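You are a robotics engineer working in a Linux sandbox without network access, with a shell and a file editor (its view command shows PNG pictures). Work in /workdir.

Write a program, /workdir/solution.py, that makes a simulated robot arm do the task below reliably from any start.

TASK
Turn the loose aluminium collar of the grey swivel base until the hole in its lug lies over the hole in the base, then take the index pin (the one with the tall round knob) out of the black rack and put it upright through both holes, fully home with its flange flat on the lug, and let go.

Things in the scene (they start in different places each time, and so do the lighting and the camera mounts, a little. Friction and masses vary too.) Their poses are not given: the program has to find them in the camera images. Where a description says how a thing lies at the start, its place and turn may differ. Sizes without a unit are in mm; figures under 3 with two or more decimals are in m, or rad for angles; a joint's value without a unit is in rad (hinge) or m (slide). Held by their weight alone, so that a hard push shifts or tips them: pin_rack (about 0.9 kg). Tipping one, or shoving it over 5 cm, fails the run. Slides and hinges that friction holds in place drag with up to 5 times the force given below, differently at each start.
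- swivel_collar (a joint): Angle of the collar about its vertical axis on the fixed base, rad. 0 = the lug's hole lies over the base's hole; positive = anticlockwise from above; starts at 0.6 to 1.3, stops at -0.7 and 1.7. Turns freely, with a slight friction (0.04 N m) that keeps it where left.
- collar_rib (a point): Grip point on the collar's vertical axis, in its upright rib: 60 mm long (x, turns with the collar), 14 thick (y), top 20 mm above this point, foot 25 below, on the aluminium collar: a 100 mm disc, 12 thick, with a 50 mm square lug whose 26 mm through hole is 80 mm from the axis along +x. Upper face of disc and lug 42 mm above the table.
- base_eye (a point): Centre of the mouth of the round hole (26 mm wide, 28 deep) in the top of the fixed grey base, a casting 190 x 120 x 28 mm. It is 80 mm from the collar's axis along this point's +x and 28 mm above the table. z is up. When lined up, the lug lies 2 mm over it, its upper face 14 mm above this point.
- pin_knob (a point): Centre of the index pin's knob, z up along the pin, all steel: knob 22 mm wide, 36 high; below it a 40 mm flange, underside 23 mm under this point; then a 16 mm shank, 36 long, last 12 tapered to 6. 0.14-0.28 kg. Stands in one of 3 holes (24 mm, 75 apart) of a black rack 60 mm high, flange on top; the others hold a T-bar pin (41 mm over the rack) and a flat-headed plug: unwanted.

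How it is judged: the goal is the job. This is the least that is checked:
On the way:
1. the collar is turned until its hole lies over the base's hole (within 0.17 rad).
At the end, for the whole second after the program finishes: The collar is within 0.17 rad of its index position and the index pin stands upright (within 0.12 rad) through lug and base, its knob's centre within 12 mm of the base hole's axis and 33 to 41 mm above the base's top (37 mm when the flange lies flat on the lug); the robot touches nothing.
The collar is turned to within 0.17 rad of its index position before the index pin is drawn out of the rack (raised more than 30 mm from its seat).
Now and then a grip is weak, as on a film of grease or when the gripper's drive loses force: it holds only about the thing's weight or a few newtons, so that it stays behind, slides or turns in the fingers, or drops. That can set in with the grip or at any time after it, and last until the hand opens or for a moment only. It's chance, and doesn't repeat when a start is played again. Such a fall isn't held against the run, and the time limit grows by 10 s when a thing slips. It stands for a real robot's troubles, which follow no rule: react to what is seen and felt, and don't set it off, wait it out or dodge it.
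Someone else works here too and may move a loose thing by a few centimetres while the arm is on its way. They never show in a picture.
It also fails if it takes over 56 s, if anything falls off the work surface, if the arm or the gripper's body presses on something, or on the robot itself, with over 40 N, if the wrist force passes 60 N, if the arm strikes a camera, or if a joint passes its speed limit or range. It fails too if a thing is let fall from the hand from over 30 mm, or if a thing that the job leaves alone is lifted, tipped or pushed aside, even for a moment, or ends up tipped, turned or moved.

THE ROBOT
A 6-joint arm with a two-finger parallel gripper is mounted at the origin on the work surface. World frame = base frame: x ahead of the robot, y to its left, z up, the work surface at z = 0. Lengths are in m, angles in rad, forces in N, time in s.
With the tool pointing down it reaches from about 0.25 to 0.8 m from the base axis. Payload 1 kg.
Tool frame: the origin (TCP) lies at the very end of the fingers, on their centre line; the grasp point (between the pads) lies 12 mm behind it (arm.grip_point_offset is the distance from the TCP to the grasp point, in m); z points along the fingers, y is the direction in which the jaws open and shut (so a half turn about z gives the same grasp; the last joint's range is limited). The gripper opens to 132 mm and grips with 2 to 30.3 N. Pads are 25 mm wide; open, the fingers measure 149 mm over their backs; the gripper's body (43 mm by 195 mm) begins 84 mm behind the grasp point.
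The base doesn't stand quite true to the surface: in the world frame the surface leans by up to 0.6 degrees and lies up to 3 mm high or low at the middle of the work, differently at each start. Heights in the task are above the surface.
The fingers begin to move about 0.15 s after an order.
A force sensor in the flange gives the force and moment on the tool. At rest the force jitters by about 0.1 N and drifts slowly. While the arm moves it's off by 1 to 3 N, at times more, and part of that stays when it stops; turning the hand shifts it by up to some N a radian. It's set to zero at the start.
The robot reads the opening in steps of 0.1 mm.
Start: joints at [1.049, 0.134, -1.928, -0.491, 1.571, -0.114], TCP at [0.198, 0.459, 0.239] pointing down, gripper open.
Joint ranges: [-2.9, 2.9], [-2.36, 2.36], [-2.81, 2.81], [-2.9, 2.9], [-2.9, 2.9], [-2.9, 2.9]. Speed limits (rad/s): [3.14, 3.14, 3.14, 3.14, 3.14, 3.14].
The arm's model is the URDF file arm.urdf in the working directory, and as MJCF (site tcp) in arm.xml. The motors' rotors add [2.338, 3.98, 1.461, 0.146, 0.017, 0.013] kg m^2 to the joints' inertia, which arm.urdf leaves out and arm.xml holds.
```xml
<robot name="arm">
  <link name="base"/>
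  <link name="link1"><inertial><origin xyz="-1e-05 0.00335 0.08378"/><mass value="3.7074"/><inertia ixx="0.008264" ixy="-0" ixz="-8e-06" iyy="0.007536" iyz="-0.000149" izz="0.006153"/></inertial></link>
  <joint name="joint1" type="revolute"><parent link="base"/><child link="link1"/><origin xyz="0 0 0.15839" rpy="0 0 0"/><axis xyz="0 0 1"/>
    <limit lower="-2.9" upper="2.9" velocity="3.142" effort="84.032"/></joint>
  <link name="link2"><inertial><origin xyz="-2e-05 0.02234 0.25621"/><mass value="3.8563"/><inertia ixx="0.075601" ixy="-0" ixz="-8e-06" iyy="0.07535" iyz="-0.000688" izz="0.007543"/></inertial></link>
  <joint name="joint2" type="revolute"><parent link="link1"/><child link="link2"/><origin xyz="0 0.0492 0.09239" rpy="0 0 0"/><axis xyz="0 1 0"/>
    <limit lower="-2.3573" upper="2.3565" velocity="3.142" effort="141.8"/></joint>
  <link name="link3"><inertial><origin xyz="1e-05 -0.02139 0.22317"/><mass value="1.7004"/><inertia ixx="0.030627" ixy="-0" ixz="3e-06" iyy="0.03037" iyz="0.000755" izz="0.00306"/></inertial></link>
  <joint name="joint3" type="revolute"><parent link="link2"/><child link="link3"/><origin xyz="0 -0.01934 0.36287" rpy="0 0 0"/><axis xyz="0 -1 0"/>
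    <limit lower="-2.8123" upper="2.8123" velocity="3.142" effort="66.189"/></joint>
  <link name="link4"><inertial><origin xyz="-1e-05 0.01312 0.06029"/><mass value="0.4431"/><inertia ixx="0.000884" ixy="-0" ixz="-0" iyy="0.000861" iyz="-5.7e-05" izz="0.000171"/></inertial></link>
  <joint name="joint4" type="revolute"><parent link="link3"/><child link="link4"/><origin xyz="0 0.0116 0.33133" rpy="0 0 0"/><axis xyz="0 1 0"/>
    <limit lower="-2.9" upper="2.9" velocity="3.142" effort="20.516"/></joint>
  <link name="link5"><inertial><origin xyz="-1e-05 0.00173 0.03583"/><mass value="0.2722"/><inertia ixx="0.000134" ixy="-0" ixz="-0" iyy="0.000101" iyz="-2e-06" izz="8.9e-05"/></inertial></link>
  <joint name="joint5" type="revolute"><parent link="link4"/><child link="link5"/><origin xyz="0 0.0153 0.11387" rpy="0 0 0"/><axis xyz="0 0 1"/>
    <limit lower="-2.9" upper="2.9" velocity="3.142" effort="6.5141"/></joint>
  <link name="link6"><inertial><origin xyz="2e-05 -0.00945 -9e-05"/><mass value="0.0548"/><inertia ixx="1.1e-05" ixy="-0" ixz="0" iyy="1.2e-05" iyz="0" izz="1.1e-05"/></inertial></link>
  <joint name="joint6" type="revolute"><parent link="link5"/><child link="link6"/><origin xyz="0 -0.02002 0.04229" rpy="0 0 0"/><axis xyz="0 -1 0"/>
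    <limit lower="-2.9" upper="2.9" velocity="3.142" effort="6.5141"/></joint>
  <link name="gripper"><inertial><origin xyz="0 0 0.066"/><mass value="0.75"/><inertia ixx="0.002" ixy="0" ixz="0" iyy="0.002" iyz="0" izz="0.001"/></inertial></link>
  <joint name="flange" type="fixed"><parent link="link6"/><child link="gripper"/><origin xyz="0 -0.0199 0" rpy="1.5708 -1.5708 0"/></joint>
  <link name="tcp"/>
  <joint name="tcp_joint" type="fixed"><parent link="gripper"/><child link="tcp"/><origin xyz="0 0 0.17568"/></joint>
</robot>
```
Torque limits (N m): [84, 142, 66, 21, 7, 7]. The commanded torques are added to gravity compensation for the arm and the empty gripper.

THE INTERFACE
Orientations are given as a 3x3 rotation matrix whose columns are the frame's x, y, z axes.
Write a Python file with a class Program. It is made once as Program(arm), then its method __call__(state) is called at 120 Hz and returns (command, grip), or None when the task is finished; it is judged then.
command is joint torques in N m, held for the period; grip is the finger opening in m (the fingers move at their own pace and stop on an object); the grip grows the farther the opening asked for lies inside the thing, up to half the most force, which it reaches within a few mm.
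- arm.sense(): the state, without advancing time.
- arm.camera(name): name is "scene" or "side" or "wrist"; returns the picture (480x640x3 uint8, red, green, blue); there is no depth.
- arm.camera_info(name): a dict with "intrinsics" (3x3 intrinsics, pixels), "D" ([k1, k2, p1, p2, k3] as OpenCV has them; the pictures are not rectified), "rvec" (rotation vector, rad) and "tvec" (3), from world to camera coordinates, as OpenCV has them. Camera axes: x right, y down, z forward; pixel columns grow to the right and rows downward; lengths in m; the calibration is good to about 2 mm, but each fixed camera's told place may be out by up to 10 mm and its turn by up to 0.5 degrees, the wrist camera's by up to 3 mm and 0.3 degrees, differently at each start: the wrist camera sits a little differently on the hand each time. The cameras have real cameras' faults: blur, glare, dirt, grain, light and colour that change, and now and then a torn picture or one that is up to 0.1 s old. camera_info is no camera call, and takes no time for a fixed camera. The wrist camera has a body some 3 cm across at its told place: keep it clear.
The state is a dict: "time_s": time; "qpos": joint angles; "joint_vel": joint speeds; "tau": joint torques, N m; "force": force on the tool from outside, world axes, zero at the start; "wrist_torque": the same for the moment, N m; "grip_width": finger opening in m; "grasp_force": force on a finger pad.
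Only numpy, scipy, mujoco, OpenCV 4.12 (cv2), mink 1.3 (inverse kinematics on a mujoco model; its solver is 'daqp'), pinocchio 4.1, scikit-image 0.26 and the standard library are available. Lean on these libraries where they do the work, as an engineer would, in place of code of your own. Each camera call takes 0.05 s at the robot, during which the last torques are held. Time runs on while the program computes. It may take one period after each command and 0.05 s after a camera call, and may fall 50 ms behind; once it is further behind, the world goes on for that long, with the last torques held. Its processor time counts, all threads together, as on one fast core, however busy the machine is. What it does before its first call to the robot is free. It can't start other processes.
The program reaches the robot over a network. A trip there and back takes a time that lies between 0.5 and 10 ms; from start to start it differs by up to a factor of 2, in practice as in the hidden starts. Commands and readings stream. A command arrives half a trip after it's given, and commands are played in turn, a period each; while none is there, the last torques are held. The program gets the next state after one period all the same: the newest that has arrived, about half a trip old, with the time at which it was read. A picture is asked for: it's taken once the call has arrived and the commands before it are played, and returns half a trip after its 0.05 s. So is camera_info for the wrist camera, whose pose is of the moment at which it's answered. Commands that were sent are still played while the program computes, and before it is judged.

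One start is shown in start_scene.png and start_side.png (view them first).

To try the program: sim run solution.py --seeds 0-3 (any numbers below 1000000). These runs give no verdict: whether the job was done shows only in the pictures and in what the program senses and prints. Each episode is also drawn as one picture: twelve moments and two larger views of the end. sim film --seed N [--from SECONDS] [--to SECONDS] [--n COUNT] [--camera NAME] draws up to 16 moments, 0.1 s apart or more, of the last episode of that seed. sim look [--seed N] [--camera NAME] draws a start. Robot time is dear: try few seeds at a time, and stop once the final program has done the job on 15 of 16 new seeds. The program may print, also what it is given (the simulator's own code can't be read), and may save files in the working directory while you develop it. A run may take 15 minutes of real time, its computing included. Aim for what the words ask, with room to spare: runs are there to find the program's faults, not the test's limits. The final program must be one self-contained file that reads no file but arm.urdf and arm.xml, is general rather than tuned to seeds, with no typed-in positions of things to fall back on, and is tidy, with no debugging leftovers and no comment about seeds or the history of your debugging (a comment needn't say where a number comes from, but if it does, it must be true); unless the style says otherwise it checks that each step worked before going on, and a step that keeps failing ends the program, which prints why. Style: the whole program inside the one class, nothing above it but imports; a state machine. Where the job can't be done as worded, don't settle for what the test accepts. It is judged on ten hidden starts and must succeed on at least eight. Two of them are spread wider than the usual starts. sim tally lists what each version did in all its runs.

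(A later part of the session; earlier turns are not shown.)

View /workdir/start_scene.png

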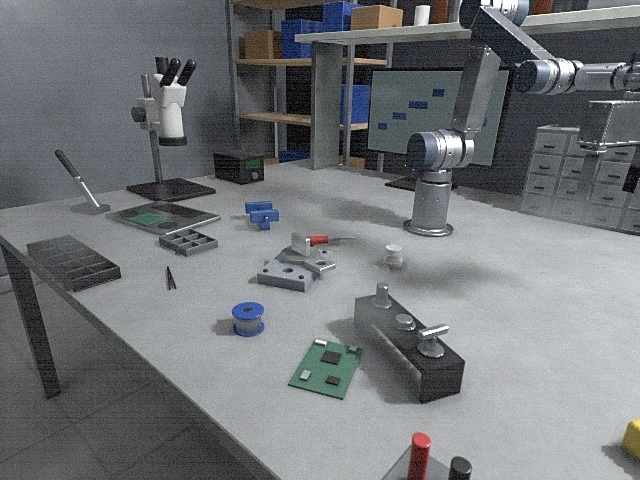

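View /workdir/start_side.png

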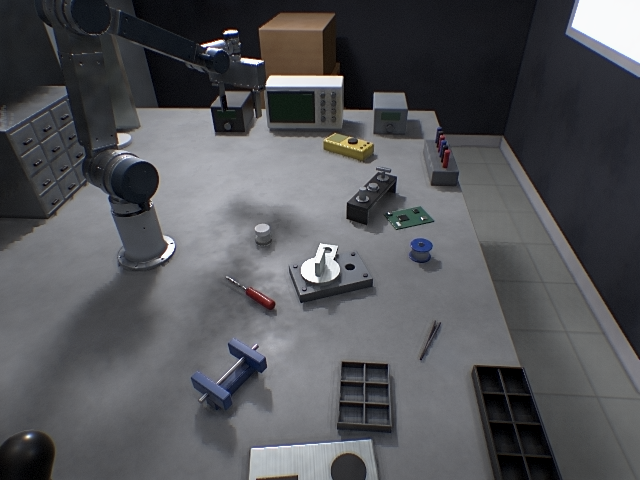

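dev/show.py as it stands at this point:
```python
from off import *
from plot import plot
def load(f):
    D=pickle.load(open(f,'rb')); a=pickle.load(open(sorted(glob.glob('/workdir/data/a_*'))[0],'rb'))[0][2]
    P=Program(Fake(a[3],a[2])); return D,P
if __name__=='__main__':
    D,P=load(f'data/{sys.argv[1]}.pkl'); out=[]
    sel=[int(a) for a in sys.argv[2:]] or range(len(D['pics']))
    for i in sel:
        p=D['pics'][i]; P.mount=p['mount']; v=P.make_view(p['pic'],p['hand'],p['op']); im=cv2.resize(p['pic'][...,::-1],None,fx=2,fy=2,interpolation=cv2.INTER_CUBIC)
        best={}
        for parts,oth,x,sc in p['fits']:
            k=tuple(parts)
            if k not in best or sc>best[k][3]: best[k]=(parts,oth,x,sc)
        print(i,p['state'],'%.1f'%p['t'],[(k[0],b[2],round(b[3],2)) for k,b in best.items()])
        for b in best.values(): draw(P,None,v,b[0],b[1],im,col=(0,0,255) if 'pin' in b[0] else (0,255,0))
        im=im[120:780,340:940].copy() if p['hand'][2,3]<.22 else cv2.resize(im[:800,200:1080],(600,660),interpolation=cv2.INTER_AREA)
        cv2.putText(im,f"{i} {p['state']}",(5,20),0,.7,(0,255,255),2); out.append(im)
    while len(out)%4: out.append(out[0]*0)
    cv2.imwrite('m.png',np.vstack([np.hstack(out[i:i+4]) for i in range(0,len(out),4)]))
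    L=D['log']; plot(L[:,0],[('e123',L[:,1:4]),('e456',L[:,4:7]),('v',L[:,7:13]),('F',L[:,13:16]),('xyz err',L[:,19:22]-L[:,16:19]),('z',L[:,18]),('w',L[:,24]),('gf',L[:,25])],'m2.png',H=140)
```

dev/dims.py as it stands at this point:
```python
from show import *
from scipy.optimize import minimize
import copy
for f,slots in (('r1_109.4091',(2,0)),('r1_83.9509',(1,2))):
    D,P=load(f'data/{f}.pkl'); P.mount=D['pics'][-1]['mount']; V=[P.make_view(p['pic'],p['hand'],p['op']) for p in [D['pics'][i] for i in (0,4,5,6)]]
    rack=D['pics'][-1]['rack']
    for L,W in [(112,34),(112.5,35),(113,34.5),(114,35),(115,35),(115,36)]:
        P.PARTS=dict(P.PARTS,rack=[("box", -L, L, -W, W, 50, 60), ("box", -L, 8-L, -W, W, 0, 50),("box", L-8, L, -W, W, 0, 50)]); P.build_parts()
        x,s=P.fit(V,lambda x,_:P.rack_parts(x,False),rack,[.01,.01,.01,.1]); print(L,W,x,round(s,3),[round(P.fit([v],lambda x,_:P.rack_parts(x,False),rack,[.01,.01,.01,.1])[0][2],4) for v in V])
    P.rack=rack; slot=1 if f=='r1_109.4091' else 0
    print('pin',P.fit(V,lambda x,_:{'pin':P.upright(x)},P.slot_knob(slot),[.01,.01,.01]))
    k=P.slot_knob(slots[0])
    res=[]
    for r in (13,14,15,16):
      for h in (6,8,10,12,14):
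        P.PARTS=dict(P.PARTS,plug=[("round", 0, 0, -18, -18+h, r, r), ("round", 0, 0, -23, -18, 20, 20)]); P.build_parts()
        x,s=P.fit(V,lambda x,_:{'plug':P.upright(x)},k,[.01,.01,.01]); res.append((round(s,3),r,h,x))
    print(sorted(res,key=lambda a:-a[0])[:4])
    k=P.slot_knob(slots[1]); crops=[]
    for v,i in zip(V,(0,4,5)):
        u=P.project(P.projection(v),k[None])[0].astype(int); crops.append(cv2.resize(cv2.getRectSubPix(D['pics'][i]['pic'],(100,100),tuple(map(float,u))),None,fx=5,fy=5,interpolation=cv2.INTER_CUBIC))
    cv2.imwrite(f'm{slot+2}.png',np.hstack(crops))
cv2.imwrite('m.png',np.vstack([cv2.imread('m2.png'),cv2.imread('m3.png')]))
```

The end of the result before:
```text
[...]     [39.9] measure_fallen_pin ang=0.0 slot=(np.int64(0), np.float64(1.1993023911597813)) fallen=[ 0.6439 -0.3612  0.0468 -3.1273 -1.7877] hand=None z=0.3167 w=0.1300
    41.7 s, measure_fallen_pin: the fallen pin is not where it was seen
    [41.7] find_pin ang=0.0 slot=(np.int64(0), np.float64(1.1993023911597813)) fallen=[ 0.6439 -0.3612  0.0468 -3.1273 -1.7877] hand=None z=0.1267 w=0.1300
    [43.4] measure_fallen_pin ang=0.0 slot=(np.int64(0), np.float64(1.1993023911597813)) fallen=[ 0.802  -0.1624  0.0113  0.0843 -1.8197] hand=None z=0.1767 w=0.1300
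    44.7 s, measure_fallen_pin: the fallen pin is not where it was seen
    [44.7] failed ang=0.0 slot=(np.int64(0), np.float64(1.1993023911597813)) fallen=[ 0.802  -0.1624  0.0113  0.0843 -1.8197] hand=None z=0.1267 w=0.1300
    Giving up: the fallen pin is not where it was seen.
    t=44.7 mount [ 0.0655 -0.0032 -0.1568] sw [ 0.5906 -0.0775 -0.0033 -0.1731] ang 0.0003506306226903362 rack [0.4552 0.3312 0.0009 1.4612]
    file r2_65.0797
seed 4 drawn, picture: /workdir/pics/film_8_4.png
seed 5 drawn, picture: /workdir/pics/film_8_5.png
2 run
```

```bash
cd /workdir; cat > dev/raw.py <<'E'
import pickle,sys,cv2,numpy as np
out=[]
for a in sys.argv[1:]:
    f,idx=a.split(':'); D=pickle.load(open(f'data/{f}.pkl','rb'))
    for i in map(int,idx.split(',')):
        p=D['pics'][i]; im=p['pic'][:400,:,::-1].copy(); cv2.putText(im,f"{i} {p['state']} {p['t']:.1f}",(5,20),0,.6,(0,255,255),2); out.append(im)
while len(out)%3: out.append(out[0]*0)
cv2.imwrite('m.png',np.vstack([np.hstack(out[i:i+3]) for i in range(0,len(out),3)]))
E
python3 dev/raw.py r2_112.2197:8,9,10,11,12,13 r2_65.0797:8,9,12,13,14,15
```

View /workdir/m.png

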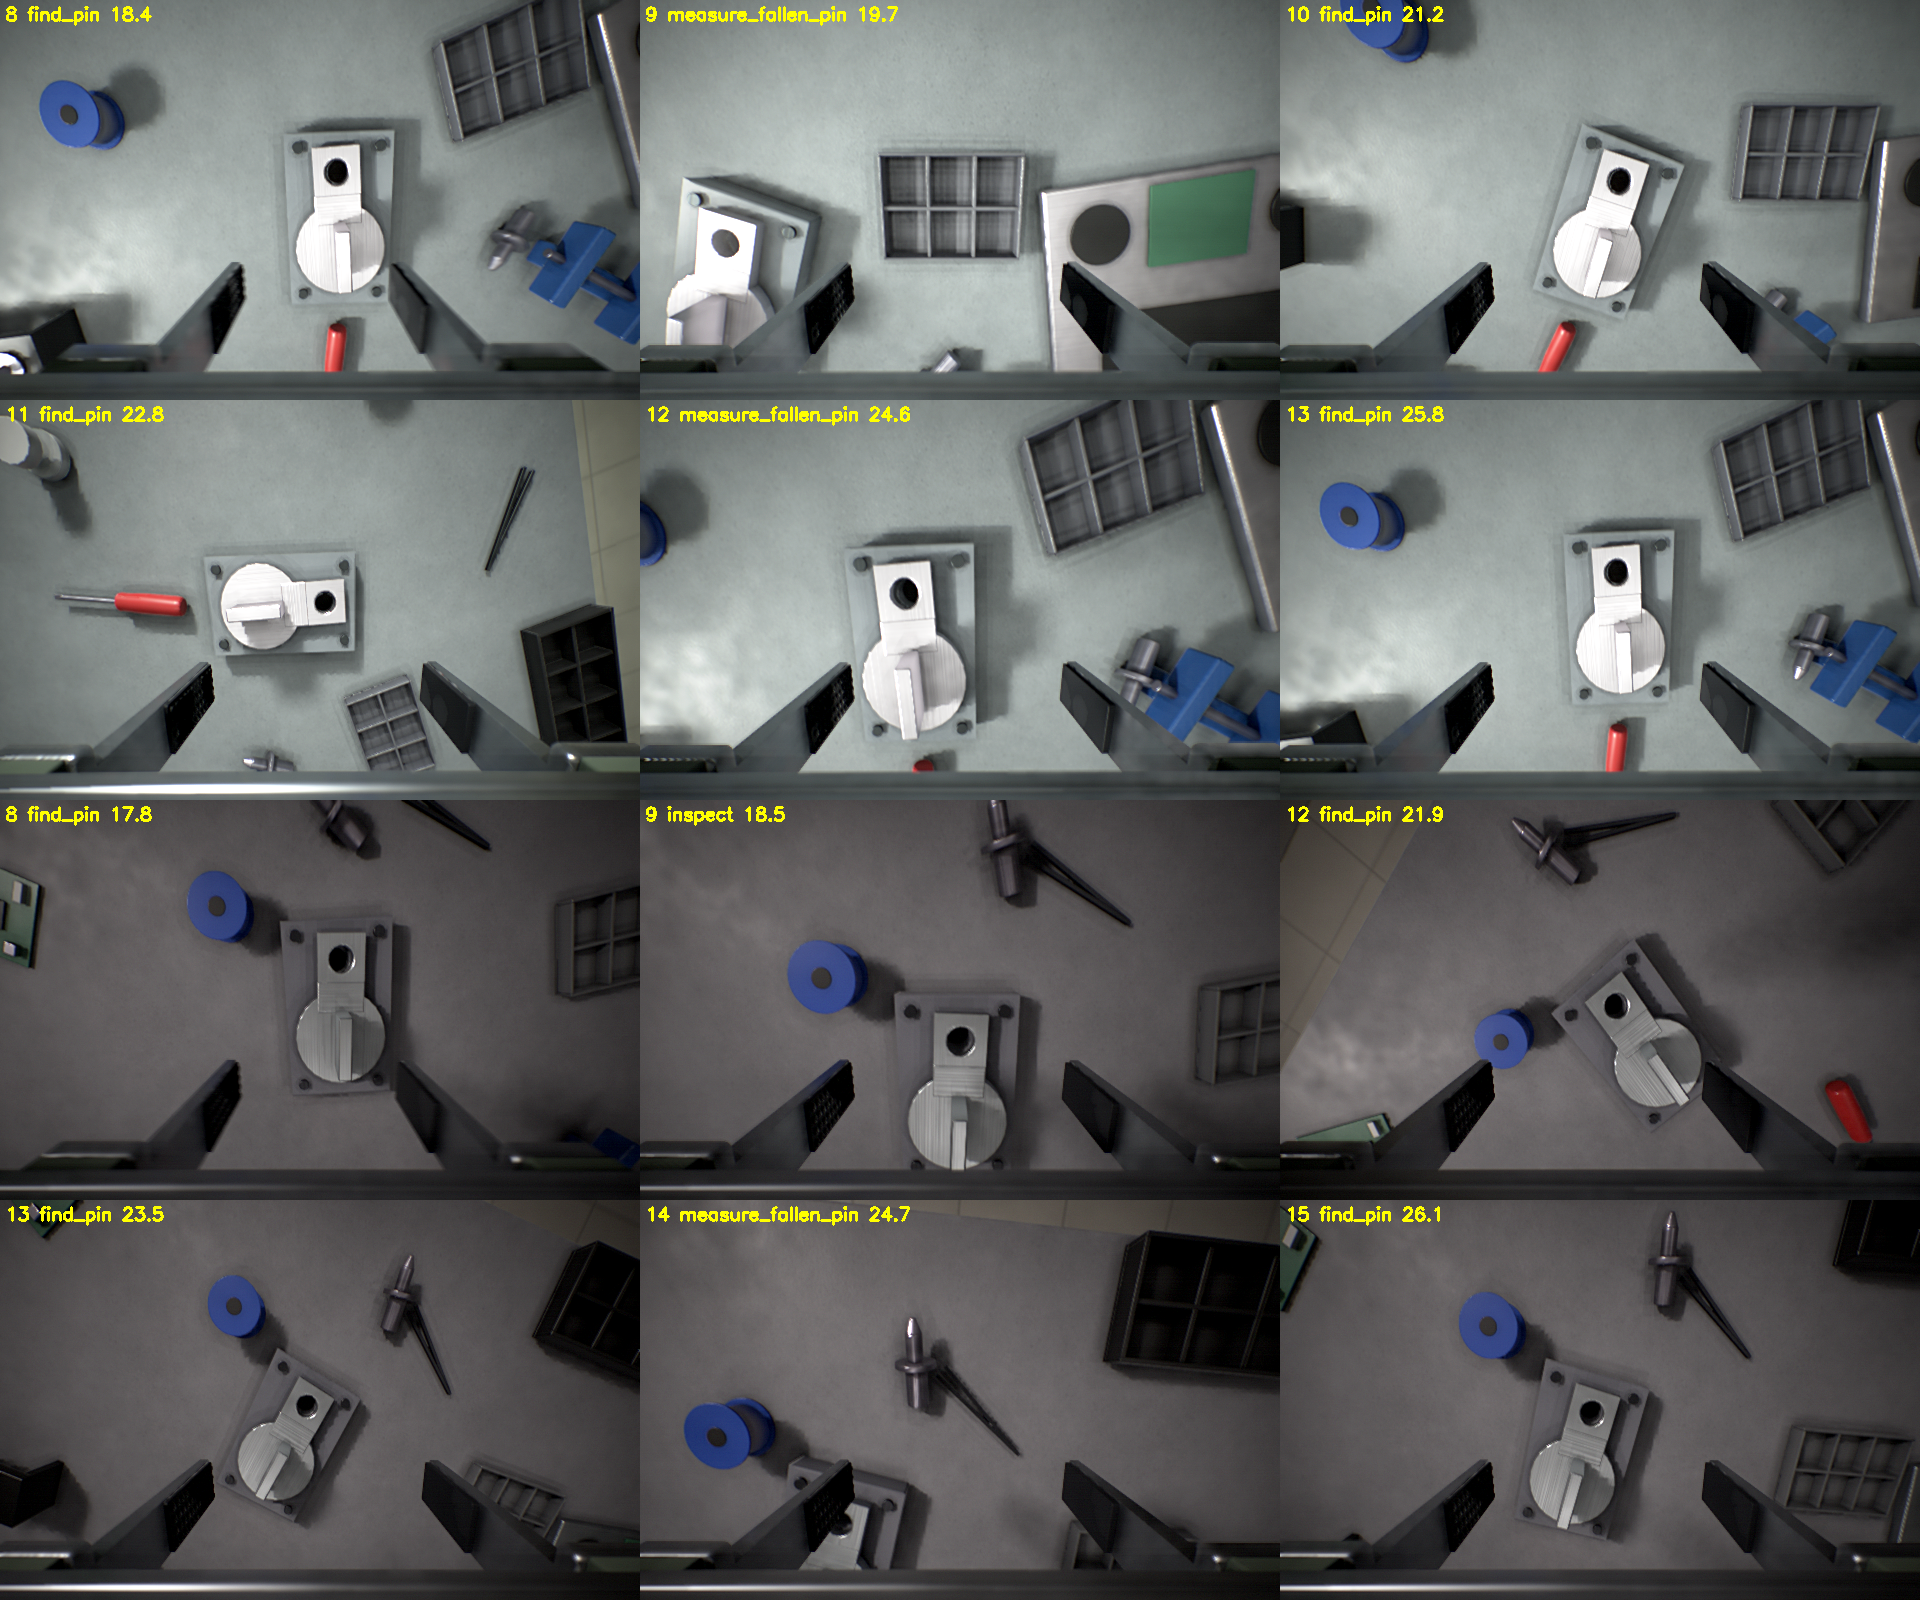

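```bash
cd /workdir; cat > dev/t2.py <<'E'
from show import *
def setup(P,D,i):
    p=D['pics'][i]; P.mount=p['mount']; P.swivel,P.angle,P.rack=p['swivel'],p['angle'],p['rack']; o=D['pics'][0]
    P.overview=P.make_view(o['pic'],o['hand'],o['op']); return p,P.make_view(p['pic'],p['hand'],p['op'])
if __name__=='__main__':
  out=[]
  for f,idx,g in (('r2_112.2197',(8,12,13),(.46,-.365,.015,2.5,-1.81)),('r2_65.0797',(13,14,15),(.802,-.162,.012,.08,-1.81))):
    D,P=load(f'data/{f}.pkl')
    for i in idx:
        p,v=setup(P,D,i); yaws=np.linspace(-np.pi,np.pi,48,endpoint=False)
        sc,tw=P.sweep(v,{'pin':P.upright([0,0,.015,0,-1.81])},.015,.03,g,64,.0025,yaws); k,r,c=next(P.peaks(sc,1))
        x,s=P.fit_fallen_pin([v],np.r_[tw@[c,r,1],.015,yaws[k],-1.81]); print(i,sc.max(),x,s,P.score(P.overview,{'pin':P.upright(x)}))
        u=P.project(P.projection(v),x[None,:3])[0]; im=draw(P,p['pic'],v,{'pin':P.upright(x)},S=4)
        out.append(np.vstack([cv2.getRectSubPix(a,(400,480),tuple(map(float,u*4))) for a in (im,cv2.resize(p['pic'][...,::-1],None,fx=4,fy=4,interpolation=cv2.INTER_CUBIC))]))
  cv2.imwrite('m.png',np.hstack(out))
E
python3 dev/t2.py
```

View /workdir/m.png

```text
8 0.27621794 [ 0.4597 -0.3952  0.0149  2.2071 -1.9165] 0.21189065202498608 0.003971961742580888
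12 0.2774008 [ 0.4437 -0.4098  0.0152  2.6634 -1.7685] 0.20612365148955658 0.002410144604269655
13 0.3526227 [ 0.4452 -0.4098  0.0149  2.4816 -1.8378] 0.2162896287233796 -0.02305928922857044
13 0.35818285 [ 0.8011 -0.1615  0.0148  0.0817 -1.8152] 0.3797720633354367 0.0
14 0.2682581 [ 0.8011 -0.158   0.0147  0.1793 -1.7977] 0.0577742468973937 0.0
15 0.35743693 [ 0.801  -0.1618  0.0147  0.0923 -1.8192] 0.33726043870110634 0.0
```

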